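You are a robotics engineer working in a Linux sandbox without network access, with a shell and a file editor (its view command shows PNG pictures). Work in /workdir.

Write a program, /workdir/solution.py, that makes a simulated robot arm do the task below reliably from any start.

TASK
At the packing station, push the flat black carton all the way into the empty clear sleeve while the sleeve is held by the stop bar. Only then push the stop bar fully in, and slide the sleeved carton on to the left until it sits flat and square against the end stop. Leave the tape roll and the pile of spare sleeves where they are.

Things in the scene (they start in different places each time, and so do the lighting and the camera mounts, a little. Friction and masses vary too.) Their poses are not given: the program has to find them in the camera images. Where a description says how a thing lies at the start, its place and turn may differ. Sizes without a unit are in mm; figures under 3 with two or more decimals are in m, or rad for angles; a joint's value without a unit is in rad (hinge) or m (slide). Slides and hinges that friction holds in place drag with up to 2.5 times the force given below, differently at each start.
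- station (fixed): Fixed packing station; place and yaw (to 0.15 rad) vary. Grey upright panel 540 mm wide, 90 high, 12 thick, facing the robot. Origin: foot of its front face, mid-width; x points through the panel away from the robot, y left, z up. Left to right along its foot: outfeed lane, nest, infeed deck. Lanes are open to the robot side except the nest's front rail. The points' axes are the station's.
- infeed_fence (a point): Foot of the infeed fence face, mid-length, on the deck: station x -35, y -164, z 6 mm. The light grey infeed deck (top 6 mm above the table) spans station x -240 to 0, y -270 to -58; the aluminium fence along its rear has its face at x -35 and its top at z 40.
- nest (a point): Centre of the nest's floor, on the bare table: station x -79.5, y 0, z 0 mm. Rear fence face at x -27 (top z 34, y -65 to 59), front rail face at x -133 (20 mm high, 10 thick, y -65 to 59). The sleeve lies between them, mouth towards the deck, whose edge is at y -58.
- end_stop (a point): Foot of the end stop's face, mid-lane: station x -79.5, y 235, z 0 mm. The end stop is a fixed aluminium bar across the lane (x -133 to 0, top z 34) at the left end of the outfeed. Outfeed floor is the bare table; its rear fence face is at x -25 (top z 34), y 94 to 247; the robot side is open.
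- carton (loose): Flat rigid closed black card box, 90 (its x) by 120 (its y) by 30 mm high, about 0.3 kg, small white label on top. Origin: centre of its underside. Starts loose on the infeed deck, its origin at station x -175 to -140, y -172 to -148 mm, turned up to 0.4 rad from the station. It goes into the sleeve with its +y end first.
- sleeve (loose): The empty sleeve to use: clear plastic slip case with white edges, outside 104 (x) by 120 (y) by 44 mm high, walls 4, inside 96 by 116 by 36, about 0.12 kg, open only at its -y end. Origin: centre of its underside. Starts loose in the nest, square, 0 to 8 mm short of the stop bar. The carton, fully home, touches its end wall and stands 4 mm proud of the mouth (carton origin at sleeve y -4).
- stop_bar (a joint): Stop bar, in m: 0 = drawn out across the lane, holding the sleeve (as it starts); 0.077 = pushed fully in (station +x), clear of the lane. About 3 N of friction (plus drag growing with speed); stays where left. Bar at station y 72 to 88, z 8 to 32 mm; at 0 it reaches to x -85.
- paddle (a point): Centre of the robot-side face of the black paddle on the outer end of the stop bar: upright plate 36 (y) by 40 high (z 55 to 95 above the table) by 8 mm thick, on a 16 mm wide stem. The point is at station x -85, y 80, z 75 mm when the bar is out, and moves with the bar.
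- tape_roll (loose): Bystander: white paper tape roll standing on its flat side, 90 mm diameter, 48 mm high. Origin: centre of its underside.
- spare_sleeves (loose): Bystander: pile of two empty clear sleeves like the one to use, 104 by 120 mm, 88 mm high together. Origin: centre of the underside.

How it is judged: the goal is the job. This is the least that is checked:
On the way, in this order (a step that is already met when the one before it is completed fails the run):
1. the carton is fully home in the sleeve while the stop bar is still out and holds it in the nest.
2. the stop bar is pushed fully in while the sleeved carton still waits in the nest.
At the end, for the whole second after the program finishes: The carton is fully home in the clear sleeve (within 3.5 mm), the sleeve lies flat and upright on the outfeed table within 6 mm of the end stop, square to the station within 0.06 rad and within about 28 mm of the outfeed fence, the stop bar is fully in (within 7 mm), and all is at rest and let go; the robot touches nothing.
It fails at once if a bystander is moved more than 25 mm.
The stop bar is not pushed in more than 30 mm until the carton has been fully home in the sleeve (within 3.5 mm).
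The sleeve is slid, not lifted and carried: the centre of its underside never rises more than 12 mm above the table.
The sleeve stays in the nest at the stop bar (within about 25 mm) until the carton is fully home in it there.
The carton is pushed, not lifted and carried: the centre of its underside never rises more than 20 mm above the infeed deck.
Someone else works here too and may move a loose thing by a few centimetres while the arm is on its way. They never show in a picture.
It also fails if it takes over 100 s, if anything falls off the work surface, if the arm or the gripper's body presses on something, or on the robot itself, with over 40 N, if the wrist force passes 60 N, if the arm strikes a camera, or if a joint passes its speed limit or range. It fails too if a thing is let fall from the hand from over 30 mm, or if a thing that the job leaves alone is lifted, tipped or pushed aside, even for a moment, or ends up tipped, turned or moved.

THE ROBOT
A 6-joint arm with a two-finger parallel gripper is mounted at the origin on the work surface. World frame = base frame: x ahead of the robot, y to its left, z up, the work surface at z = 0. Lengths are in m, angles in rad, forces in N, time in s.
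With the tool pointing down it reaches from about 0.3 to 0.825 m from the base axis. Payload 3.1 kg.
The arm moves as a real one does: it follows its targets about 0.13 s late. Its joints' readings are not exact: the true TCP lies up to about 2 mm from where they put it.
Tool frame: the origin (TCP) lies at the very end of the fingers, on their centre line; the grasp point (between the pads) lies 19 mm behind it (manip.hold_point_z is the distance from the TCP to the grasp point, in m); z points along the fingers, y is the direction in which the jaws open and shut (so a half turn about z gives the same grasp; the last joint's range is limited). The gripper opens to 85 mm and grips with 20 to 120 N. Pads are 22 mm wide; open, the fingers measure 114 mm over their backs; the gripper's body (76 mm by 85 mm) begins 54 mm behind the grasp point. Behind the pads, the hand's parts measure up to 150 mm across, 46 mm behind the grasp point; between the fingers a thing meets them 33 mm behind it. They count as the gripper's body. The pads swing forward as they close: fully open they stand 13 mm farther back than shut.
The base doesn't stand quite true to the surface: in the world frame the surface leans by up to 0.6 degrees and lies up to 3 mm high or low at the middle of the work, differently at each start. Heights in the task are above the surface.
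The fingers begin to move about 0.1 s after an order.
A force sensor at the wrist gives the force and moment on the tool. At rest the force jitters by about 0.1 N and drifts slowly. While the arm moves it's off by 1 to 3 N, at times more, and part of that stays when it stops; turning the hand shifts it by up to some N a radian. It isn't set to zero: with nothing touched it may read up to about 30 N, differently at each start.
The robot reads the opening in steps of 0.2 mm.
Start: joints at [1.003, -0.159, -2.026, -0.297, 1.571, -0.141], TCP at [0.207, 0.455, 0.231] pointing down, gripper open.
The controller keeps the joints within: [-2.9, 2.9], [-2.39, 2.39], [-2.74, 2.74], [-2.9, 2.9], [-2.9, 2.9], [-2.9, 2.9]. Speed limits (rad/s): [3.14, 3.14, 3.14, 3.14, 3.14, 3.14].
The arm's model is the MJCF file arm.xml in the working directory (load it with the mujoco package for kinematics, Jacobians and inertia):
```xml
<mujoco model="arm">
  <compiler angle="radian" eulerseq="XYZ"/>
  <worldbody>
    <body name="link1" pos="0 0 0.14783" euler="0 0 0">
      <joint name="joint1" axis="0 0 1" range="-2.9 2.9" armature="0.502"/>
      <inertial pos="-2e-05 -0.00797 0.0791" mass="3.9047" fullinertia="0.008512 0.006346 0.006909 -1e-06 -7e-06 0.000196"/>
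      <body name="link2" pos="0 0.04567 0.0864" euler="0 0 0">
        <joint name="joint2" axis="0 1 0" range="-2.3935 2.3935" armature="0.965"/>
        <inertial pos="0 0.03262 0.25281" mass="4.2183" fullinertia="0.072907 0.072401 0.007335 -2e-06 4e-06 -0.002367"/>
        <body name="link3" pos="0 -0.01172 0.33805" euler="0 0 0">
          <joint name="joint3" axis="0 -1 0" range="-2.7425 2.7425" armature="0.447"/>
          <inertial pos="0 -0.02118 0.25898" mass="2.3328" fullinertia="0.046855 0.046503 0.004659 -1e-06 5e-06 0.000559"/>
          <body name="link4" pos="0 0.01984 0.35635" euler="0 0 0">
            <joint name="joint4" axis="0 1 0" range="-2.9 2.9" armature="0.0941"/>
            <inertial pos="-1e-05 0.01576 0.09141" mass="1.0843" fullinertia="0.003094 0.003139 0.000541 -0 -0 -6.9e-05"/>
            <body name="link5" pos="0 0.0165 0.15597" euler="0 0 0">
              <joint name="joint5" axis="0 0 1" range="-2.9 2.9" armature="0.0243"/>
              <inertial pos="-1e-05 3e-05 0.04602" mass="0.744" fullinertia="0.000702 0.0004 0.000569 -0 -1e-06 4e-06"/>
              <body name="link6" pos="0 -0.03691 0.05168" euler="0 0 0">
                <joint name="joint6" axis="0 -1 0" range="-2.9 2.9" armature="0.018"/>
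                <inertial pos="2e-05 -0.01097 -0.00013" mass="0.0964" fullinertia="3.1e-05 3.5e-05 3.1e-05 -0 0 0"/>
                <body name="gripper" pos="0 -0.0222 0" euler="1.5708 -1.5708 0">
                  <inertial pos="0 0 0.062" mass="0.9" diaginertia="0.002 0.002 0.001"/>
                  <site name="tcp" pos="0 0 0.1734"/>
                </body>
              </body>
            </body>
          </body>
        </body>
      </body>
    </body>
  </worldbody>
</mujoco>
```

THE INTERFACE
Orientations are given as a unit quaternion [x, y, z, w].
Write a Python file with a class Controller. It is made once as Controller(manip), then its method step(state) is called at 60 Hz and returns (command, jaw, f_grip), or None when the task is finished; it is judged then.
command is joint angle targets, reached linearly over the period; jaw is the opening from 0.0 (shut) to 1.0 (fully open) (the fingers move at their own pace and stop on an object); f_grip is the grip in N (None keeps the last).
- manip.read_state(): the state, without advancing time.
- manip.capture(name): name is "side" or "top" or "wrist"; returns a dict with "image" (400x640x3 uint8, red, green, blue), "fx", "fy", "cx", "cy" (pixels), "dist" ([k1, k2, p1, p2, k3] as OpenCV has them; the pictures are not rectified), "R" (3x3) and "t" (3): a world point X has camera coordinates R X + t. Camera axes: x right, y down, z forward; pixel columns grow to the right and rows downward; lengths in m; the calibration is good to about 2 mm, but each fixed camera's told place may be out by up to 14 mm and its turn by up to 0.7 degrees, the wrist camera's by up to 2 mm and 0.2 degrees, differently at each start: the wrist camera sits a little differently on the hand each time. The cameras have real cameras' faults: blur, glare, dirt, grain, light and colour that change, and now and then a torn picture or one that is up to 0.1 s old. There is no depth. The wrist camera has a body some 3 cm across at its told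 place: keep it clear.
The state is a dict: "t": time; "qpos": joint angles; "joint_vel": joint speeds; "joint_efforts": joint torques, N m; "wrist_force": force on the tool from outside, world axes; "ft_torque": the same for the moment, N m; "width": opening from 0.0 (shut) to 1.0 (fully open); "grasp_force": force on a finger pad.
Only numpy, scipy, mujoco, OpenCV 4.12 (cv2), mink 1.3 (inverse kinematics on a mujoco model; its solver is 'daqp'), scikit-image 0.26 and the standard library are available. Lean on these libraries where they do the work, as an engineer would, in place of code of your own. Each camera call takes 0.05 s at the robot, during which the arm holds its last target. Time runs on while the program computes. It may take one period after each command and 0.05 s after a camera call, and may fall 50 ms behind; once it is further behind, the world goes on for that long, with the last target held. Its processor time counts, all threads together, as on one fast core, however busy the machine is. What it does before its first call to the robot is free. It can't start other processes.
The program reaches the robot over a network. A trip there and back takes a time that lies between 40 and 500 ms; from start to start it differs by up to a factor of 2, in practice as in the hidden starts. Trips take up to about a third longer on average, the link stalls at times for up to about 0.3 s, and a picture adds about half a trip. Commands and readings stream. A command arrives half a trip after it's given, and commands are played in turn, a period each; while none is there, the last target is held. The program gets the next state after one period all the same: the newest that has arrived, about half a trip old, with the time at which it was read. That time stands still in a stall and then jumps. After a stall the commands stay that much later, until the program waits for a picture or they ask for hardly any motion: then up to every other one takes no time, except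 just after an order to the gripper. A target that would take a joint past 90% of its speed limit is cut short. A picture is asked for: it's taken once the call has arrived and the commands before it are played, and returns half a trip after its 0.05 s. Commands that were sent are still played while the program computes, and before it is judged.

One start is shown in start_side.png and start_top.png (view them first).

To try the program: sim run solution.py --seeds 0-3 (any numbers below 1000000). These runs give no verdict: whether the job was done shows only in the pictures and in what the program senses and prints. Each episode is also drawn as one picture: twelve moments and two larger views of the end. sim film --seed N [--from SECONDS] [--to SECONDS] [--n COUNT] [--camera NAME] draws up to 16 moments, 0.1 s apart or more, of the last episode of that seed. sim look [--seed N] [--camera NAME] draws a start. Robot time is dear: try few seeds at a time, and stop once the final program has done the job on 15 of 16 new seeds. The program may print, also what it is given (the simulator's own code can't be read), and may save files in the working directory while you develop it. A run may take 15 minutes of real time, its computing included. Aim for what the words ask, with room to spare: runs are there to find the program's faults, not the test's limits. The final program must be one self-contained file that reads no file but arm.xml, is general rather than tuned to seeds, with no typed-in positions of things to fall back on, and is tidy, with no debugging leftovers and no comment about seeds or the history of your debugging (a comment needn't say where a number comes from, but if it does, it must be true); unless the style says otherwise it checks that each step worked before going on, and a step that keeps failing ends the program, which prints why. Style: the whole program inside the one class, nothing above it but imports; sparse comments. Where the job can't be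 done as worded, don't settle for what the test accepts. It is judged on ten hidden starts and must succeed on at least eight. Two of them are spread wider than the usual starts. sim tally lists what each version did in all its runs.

View /workdir/start_side.png

View /workdir/start_top.png

```bash
cd /workdir; ls -la; cat arm.xml; sim --help; sim run --help; sim look --help; sim film --help; nproc
```

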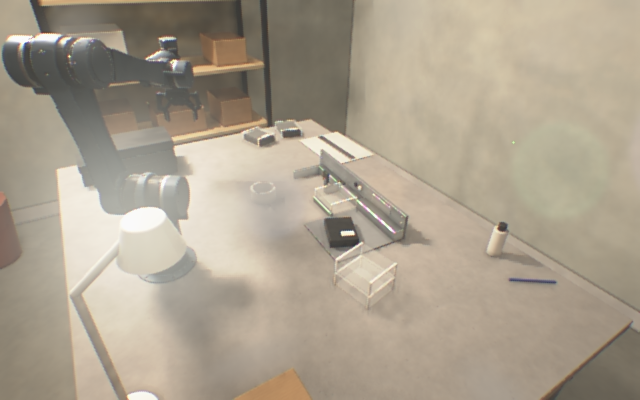

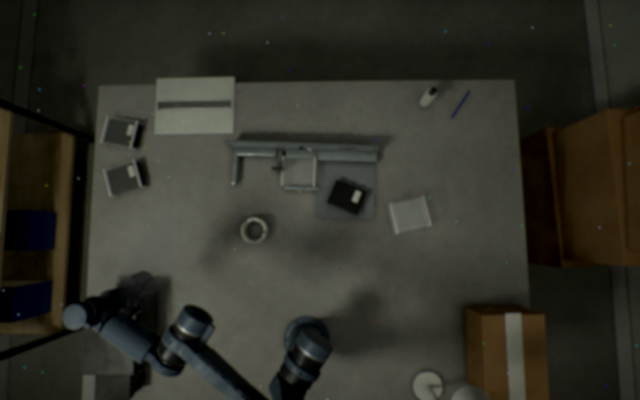

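```text
total 520
drwxr-xr-x  3 agent agent   4096 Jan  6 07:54 .
drwxr-xr-x 23 root  root    4096 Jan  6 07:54 ..
-rw-r--r--  1 agent agent   2083 Jan  1  1970 arm.xml
drwxr-xr-x  2 agent agent   4096 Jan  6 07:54 pics
-rw-r--r--  1 agent agent 233745 Jan  1  1970 start_side.png
-rw-r--r--  1 agent agent 276994 Jan  1  1970 start_top.png
<mujoco model="arm">
  <compiler angle="radian" eulerseq="XYZ"/>
  <worldbody>
    <body name="link1" pos="0 0 0.14783" euler="0 0 0">
      <joint name="joint1" axis="0 0 1" range="-2.9 2.9" armature="0.502"/>
      <inertial pos="-2e-05 -0.00797 0.0791" mass="3.9047" fullinertia="0.008512 0.006346 0.006909 -1e-06 -7e-06 0.000196"/>
      <body name="link2" pos="0 0.04567 0.0864" euler="0 0 0">
        <joint name="joint2" axis="0 1 0" range="-2.3935 2.3935" armature="0.965"/>
        <inertial pos="0 0.03262 0.25281" mass="4.2183" fullinertia="0.072907 0.072401 0.007335 -2e-06 4e-06 -0.002367"/>
        <body name="link3" pos="0 -0.01172 0.33805" euler="0 0 0">
          <joint name="joint3" axis="0 -1 0" range="-2.7425 2.7425" armature="0.447"/>
          <inertial pos="0 -0.02118 0.25898" mass="2.3328" fullinertia="0.046855 0.046503 0.004659 -1e-06 5e-06 0.000559"/>
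          <body name="link4" pos="0 0.01984 0.35635" euler="0 0 0">
            <joint name="joint4" axis="0 1 0" range="-2.9 2.9" armature="0.0941"/>
            <inertial pos="-1e-05 0.01576 0.09141" mass="1.0843" fullinertia="0.003094 0.003139 0.000541 -0 -0 -6.9e-05"/>
            <body name="link5" pos="0 0.0165 0.15597" euler="0 0 0">
              <joint name="joint5" axis="0 0 1" range="-2.9 2.9" armature="0.0243"/>
              <inertial pos="-1e-05 3e-05 0.04602" mass="0.744" fullinertia="0.000702 0.0004 0.000569 -0 -1e-06 4e-06"/>
              <body name="link6" pos="0 -0.03691 0.05168" euler="0 0 0">
                <joint name="joint6" axis="0 -1 0" range="-2.9 2.9" armature="0.018"/>
                <inertial pos="2e-05 -0.01097 -0.00013" mass="0.0964" fullinertia="3.1e-05 3.5e-05 3.1e-05 -0 0 0"/>
                <body name="gripper" pos="0 -0.0222 0" euler="1.5708 -1.5708 0">
                  <inertial pos="0 0 0.062" mass="0.9" diaginertia="0.002 0.002 0.001"/>
                  <site name="tcp" pos="0 0 0.1734"/>
                </body>
              </body>
            </body>
          </body>
        </body>
      </body>
    </body>
  </worldbody>
</mujoco>usage: sim [-h] {run,look,film,tally} ...

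positional arguments:
  {run,look,film,tally}

options:
  -h, --help            show this help message and exit
usage: sim run [-h] [--seeds SEEDS] [--film] program

positional arguments:
  program

options:
  -h, --help     show this help message and exit
  --seeds SEEDS
  --film
usage: sim look [-h] [--seed SEED] [--camera CAMERA]

options:
  -h, --help       show this help message and exit
  --seed SEED
  --camera CAMERA
usage: sim film [-h] [--seed SEED] [--from START] [--to STOP] [--n N]
                [--camera CAMERA]

options:
  -h, --help       show this help message and exit
  --seed SEED
  --from START
  --to STOP
  --n N
  --camera CAMERA
4
```

```bash
cd /workdir; for s in 0 1 2 3 4 5; do sim look --seed $s --camera top; done; sim look --seed 1 --camera wrist; sim look --seed 1; ls pics; sim tally
```

```text
picture: /workdir/pics/look_1.png
picture: /workdir/pics/look_2.png
picture: /workdir/pics/look_3.png
picture: /workdir/pics/look_4.png
picture: /workdir/pics/look_5.png
picture: /workdir/pics/look_6.png
picture: /workdir/pics/look_7.png
picture: /workdir/pics/look_8.png
look_1.png
look_2.png
look_3.png
look_4.png
look_5.png
look_6.png
look_7.png
look_8.png
no runs yet
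```

```bash
cd /workdir; python -c "
import cv2,numpy as np
I=[cv2.imread(f'pics/look_{i}.png') for i in range(1,9)]
print([i.shape for i in I])
I=[cv2.resize(i,(640,400)) for i in I]
cv2.imwrite('m.png',np.vstack([np.hstack(I[k:k+2]) for k in (0,2,4,6)]))"
```

View /workdir/m.png

```text
[(400, 640, 3), (400, 640, 3), (400, 640, 3), (400, 640, 3), (400, 640, 3), (400, 640, 3), (400, 640, 3), (400, 640, 3)]
```

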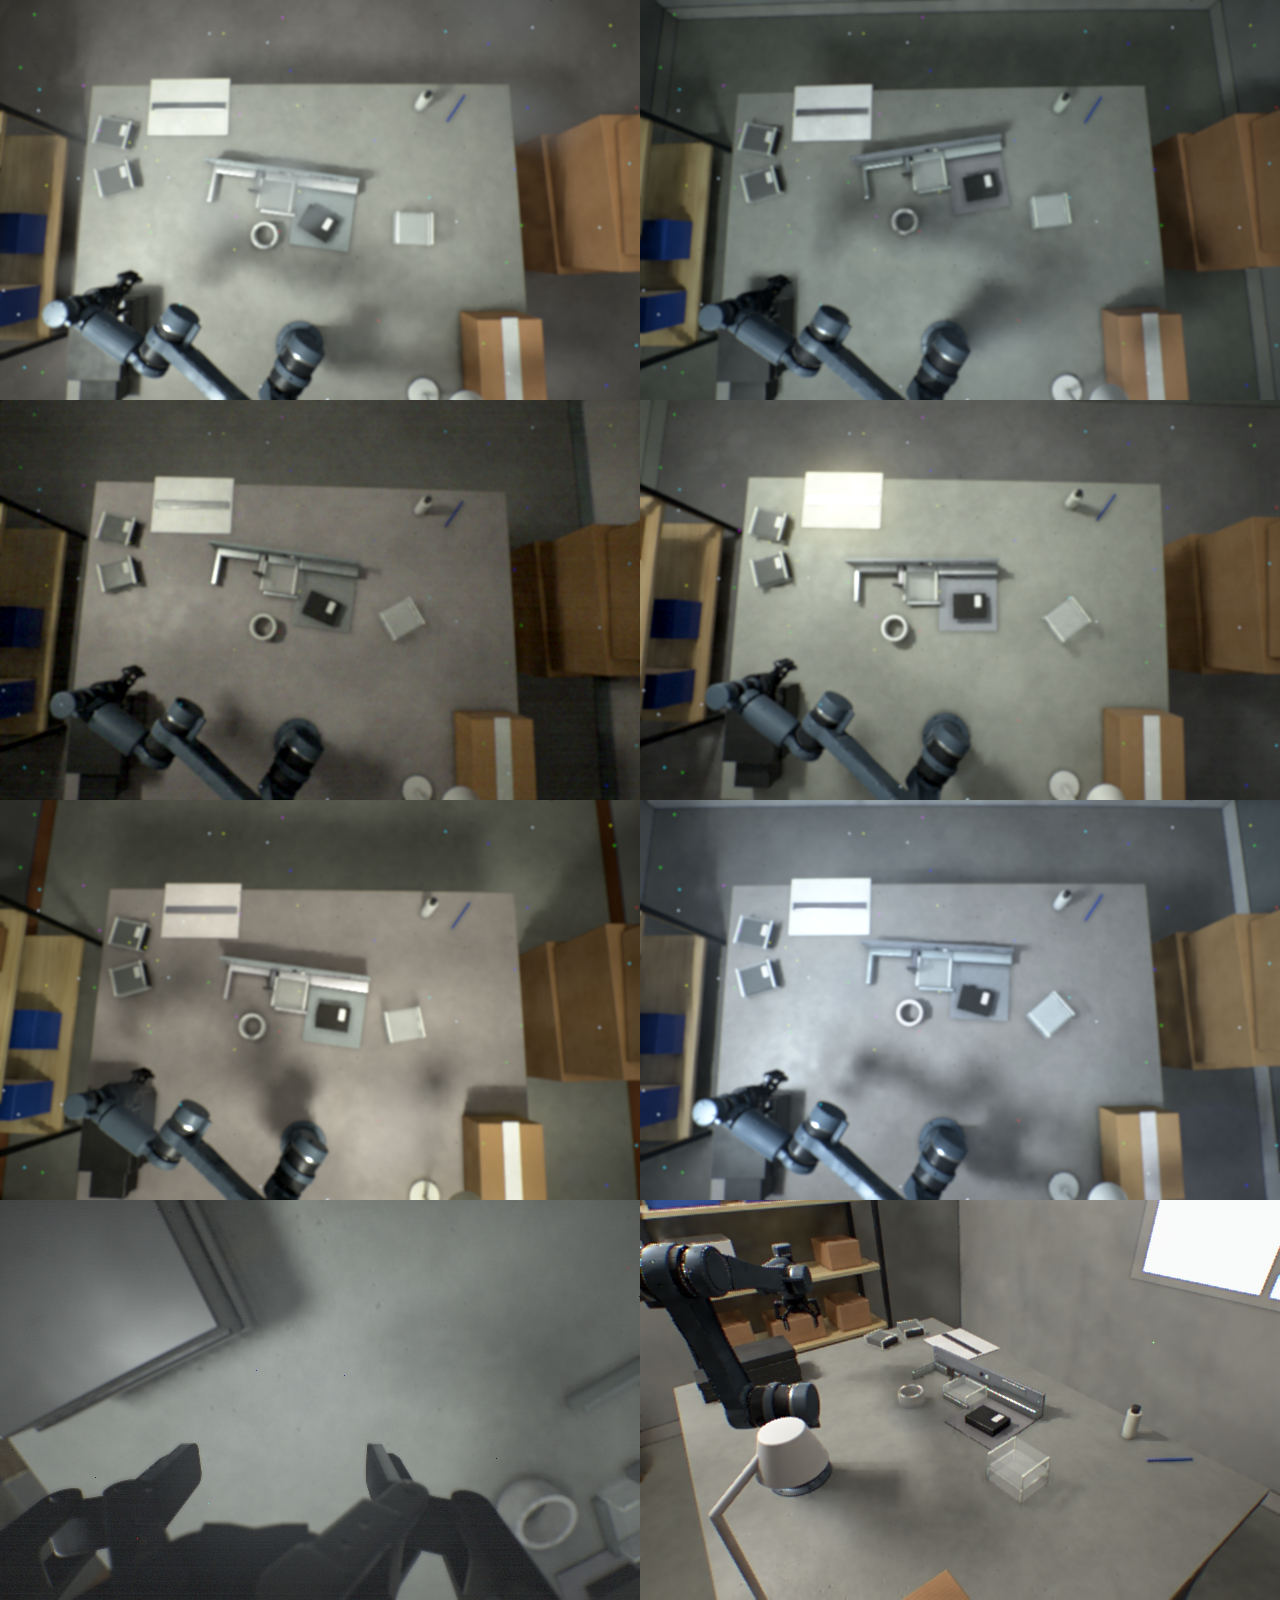

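```bash
cd /workdir; cat > probe0.py <<'E'
import numpy as np, mujoco, pickle, time
class Controller:
    def __init__(s, manip):
        s.m=manip; s.n=0
    def step(s, st):
        m=mujoco.MjModel.from_xml_path('arm.xml'); d=mujoco.MjData(m)
        d.qpos[:]=st['qpos']; mujoco.mj_kinematics(m,d)
        R=d.site_xmat[0].reshape(3,3); p=d.site_xpos[0]
        np.set_printoptions(precision=4,suppress=True)
        print(st, R, p, s.m.hold_point_z, [a for a in dir(s.m) if a[0]!='_'])
        for n in ('top','side','wrist'):
            c=s.m.capture(n); print(n,s.m.read_state()['t'],{k:v for k,v in c.items() if k!='image'})
            C=-np.array(c['R']).T@c['t']; print('pos',C)
        print('cam in tool',R.T@(C-p), R.T@np.array(c['R']).T)
        return None
E
sim run probe0.py --seeds 0
```

```text
seed 0: ran (2.05 s, 0.08 s of it while the program computed)
  peaks (forces smoothed over 0.04 s; joint_speed as a share of its limit): {'wrist_N': 0.04, 'joint_speed': 0.0}
  printed:
    {'t': 0.0, 'qpos': array([ 1.0036, -0.1585, -2.0264, -0.2892,  1.5731, -0.141 ]), 'joint_vel': array([-0.0007, -0.0008,  0.0005, -0.001 , -0.0007,  0.0002]), 'joint_efforts': array([  0.0057, -23.7488,  27.562 ,  -4.635 ,  -0.0079,   0.0156]), 'wrist_force': array([  8.4836,  16.6227, -27.8633]), 'ft_torque': array([ 0.3985, -0.5016, -0.1773]), 'grasp_force': 0.0, 'width': 1.0008196721311475} [[ 0.4134  0.9105 -0.0062]
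     [ 0.9105 -0.4135 -0.0054]
     [-0.0075 -0.0034 -1.    ]] [0.2053 0.454  0.2296] 0.0187 ['PlanningError', 'capture', 'hold_point_z', 'read_state']
    top 0.2333 {'fx': 334.8571428571429, 'fy': 334.8571428571429, 'cx': 323.7857142857143, 'cy': 199.5, 'dist': array([-0.0212,  0.    ,  0.    ,  0.    ,  0.    ]), 'R': array([[-0.013 , -0.9999, -0.0042],
           [-0.9922,  0.0134, -0.1242],
           [ 0.1243,  0.0026, -0.9922]]), 't': array([-0.0794,  0.5101,  1.1569])}
    pos [ 0.3613 -0.0892  1.2109]
    side 0.4917 {'fx': 380.1, 'fy': 380.1, 'cx': 319.6, 'cy': 202.3, 'dist': array([0., 0., 0., 0., 0.]), 'R': array([[ 0.8162, -0.5778, -0.0023],
           [-0.3101, -0.4347, -0.8455],
           [ 0.4876,  0.6908, -0.534 ]]), 't': array([-0.4551,  0.1758,  1.0567])}
    pos [-0.0893 -0.9165  0.7118]
    wrist 0.7 {'fx': 278.11111111111114, 'fy': 282.05555555555554, 'cx': 319.5, 'cy': 199.5, 'dist': array([-0.0428, -0.001 ,  0.    ,  0.    ,  0.    ]), 'R': array([[ 0.911 , -0.4123, -0.0037],
           [-0.3967, -0.8788,  0.2652],
           [-0.1126, -0.2401, -0.9642]]), 't': array([-0.016 ,  0.4456,  0.5091])}
    pos [0.2487 0.5072 0.3727]
    cam in tool [ 0.0653  0.017  -0.1437] [[ 0.0013 -0.9662 -0.258 ]
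     [ 1.      0.0013  0.    ]
     [ 0.0003 -0.258   0.9662]]
1 run
```

```bash
cd /workdir; mkdir -p data; cat > probe1.py <<'E'
import numpy as np, mujoco, mink, pickle, time, os
from scipy.spatial.transform import Rotation as Rot
class Controller:
    def __init__(s, manip):
        s.m=manip
        s.model=mujoco.MjModel.from_xml_path('arm.xml')
        s.cfg=mink.Configuration(s.model)
        s.task=mink.FrameTask('tcp','site',1.0,1.0)
        s.g=s.run(); s.shots=[]; s.jaw=0.0
    def step(s, st):
        s.st=st
        return next(s.g,None)
    def ik(s,p,yaw):
        R=(Rot.from_euler('z',yaw)*Rot.from_euler('x',np.pi)).as_matrix()
        s.task.set_target(mink.SE3.from_rotation_and_translation(mink.SO3.from_matrix(R),np.array(p)))
        for _ in range(3):
            s.cfg.integrate_inplace(mink.solve_ik(s.cfg,[s.task],1.0,'daqp',1e-8),1.0)
        return s.cfg.q.copy()
    def move(s,p,yaw,T):
        p=np.array(p);n=int(T*60)
        for i in range(1,n+1):
            u=i/n;u=u**3*(10-15*u+6*u*u)
            s.q=s.ik(s.p+(p-s.p)*u,s.yaw+(yaw-s.yaw)*u)
            yield s.q,s.jaw,None
        s.p,s.yaw=p,yaw
        for i in range(24): yield s.q,s.jaw,None
    def shot(s,n):
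        c=s.m.capture(n);c['name']=n;c['st']=s.m.read_state();c['p']=s.p;c['yaw']=s.yaw;s.shots.append(c)
        print(n,c['st']['t'],s.st['t'],c['st']['qpos'].round(2),c['st']['wrist_force'].round(1))
    def run(s):
        s.cfg.update(s.st['qpos']);T=s.cfg.get_transform_frame_to_world('tcp','site')
        s.p=T.translation();R=T.rotation().as_matrix();s.yaw=np.arctan2(R[1,0],R[0,0])
        s.shot('top');s.shot('side')
        for p,yaw,T in [((.47,.0,.2),0,2.),((.47,.12,.13),0,1),((.47,-.14,.13),0,1.2),((.52,-.2,.13),1.57,1.5),((.52,.05,.13),1.57,1.2)]:
            yield from s.move(p,yaw,T)
            s.shot('wrist')
        k=len(os.listdir('data'))
        pickle.dump(s.shots,open(f'data/p{k}_{int(time.time()*1000)%100000}.pkl','wb'))
E
sim run probe1.py --seeds 0-3; ls -l data
```

```text
seed 0: ran (11.84 s, 0.08 s of it while the program computed)
  peaks (forces smoothed over 0.04 s; joint_speed as a share of its limit): {'wrist_N': 3.46, 'joint_speed': 0.62}
  printed:
    top 0.2333 0.0 [ 1.   -0.16 -2.03 -0.29  1.57 -0.14] [  8.4  16.6 -27.9]
    side 0.4917 0.0 [ 1.   -0.16 -2.03 -0.29  1.57 -0.14] [  8.4  16.6 -27.9]
    wrist 3.1167 2.8833 [-0.15 -0.22 -2.17 -0.38  1.57 -0.15] [  9.4  15.9 -28.1]
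    wrist 4.725 4.5083 [ 0.11 -0.05 -2.25 -0.63  1.57  0.1 ] [  9.3  15.9 -27.8]
    wrist 6.5417 6.325 [-0.44 -0.03 -2.23 -0.63  1.57 -0.43] [  9.   15.7 -27.9]
    wrist 8.6667 8.425 [-0.49  0.16 -2.03 -0.62  1.57 -2.06] [  7.9  16.4 -28.1]
    wrist 10.4833 10.2583 [-0.04  0.06 -2.14 -0.63  1.57 -1.61] [  8.2  16.7 -27.8]
seed 1: ran (11.72 s)
  peaks (forces smoothed over 0.04 s; joint_speed as a share of its limit): {'wrist_N': 3.04, 'joint_speed': 0.62}
  printed:
    top 0.1583 0.0 [ 1.01 -0.15 -2.03 -0.29  1.57 -0.14] [  2.7 -15.6  -8.7]
    side 0.3417 0.0 [ 1.01 -0.15 -2.03 -0.29  1.57 -0.14] [  2.8 -15.5  -6.7]
    wrist 2.975 2.7583 [-0.15 -0.22 -2.17 -0.38  1.57 -0.15] [  1.6 -15.6  -7.9]
    wrist 4.6 4.3833 [ 0.11 -0.05 -2.25 -0.63  1.57  0.1 ] [  2.3 -16.   -7.6]
    wrist 6.425 6.2 [-0.44 -0.03 -2.23 -0.63  1.57 -0.43] [  2.1 -15.4  -7.6]
    wrist 8.5167 8.3333 [-0.49  0.16 -2.03 -0.62  1.57 -2.06] [  2.7 -15.4  -7.6]
    wrist 10.375 10.1167 [-0.04  0.06 -2.14 -0.63  1.57 -1.61] [  3.1 -15.4  -7.7]
seed 2: ran (12.37 s)
  peaks (forces smoothed over 0.04 s; joint_speed as a share of its limit): {'wrist_N': 5.97, 'joint_speed': 0.62}
  printed:
    top 0.2667 0.0 [ 1.   -0.15 -2.03 -0.29  1.57 -0.14] [ -0.5  -6.3 -23.9]
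    side 0.5417 0.0 [ 1.   -0.15 -2.03 -0.29  1.57 -0.14] [ -0.5  -6.3 -23.9]
    wrist 3.225 2.95 [-0.15 -0.22 -2.17 -0.38  1.57 -0.15] [ -0.8  -6.6 -23.9]
    wrist 4.9667 4.6083 [ 0.11 -0.05 -2.25 -0.63  1.57  0.1 ] [ -0.7  -6.4 -23.7]
    wrist 6.8667 6.575 [-0.44 -0.03 -2.23 -0.63  1.57 -0.43] [ -0.6  -6.4 -23.6]
    wrist 9.05 8.725 [-0.49  0.16 -2.03 -0.62  1.57 -2.06] [ -0.5  -6.3 -23.8]
    wrist 10.9917 10.675 [-0.04  0.06 -2.14 -0.63  1.57 -1.61] [ -0.2  -6.3 -23.7]
seed 3: ran (12.67 s, 0.42 s of it while the program computed)
  peaks (forces smoothed over 0.04 s; joint_speed as a share of its limit): {'wrist_N': 3.11, 'joint_speed': 0.62}
  printed:
    top 0.4167 0.0 [ 1.   -0.16 -2.03 -0.29  1.57 -0.14] [ 7.6 -0.1  0.4]
    side 0.6583 0.0 [ 1.   -0.16 -2.03 -0.29  1.57 -0.14] [ 7.7 -0.1  0.5]
    wrist 3.3917 3.0833 [-0.15 -0.22 -2.17 -0.38  1.57 -0.15] [ 7.6 -0.6  0.2]
    wrist 5.075 4.7917 [ 0.11 -0.05 -2.25 -0.63  1.57  0.1 ] [ 8.  -0.6  0.3]
    wrist 6.9833 6.675 [-0.44 -0.03 -2.23 -0.63  1.57 -0.43] [ 7.7 -0.2  0.2]
    wrist 9.1583 8.8667 [-0.49  0.16 -2.03 -0.62  1.57 -2.06] [ 7.8 -0.1  0.4]
    wrist 11.0583 10.7833 [-0.04  0.06 -2.14 -0.63  1.57 -1.61] [ 7.5 -0.1  0.4]
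seed 0 drawn, picture: /workdir/pics/film_5_0.png
seed 1 drawn, picture: /workdir/pics/film_5_1.png
seed 2 drawn, picture: /workdir/pics/film_5_2.png
seed 3 drawn, picture: /workdir/pics/film_5_3.png
4 run
total 21024
-rw-r--r-- 1 agent agent 5381782 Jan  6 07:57 p0_45317.pkl
-rw-r--r-- 1 agent agent 5381782 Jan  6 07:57 p1_46157.pkl
-rw-r--r-- 1 agent agent 5381782 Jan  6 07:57 p2_46857.pkl
-rw-r--r-- 1 agent agent 5381782 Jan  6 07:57 p3_46901.pkl
```

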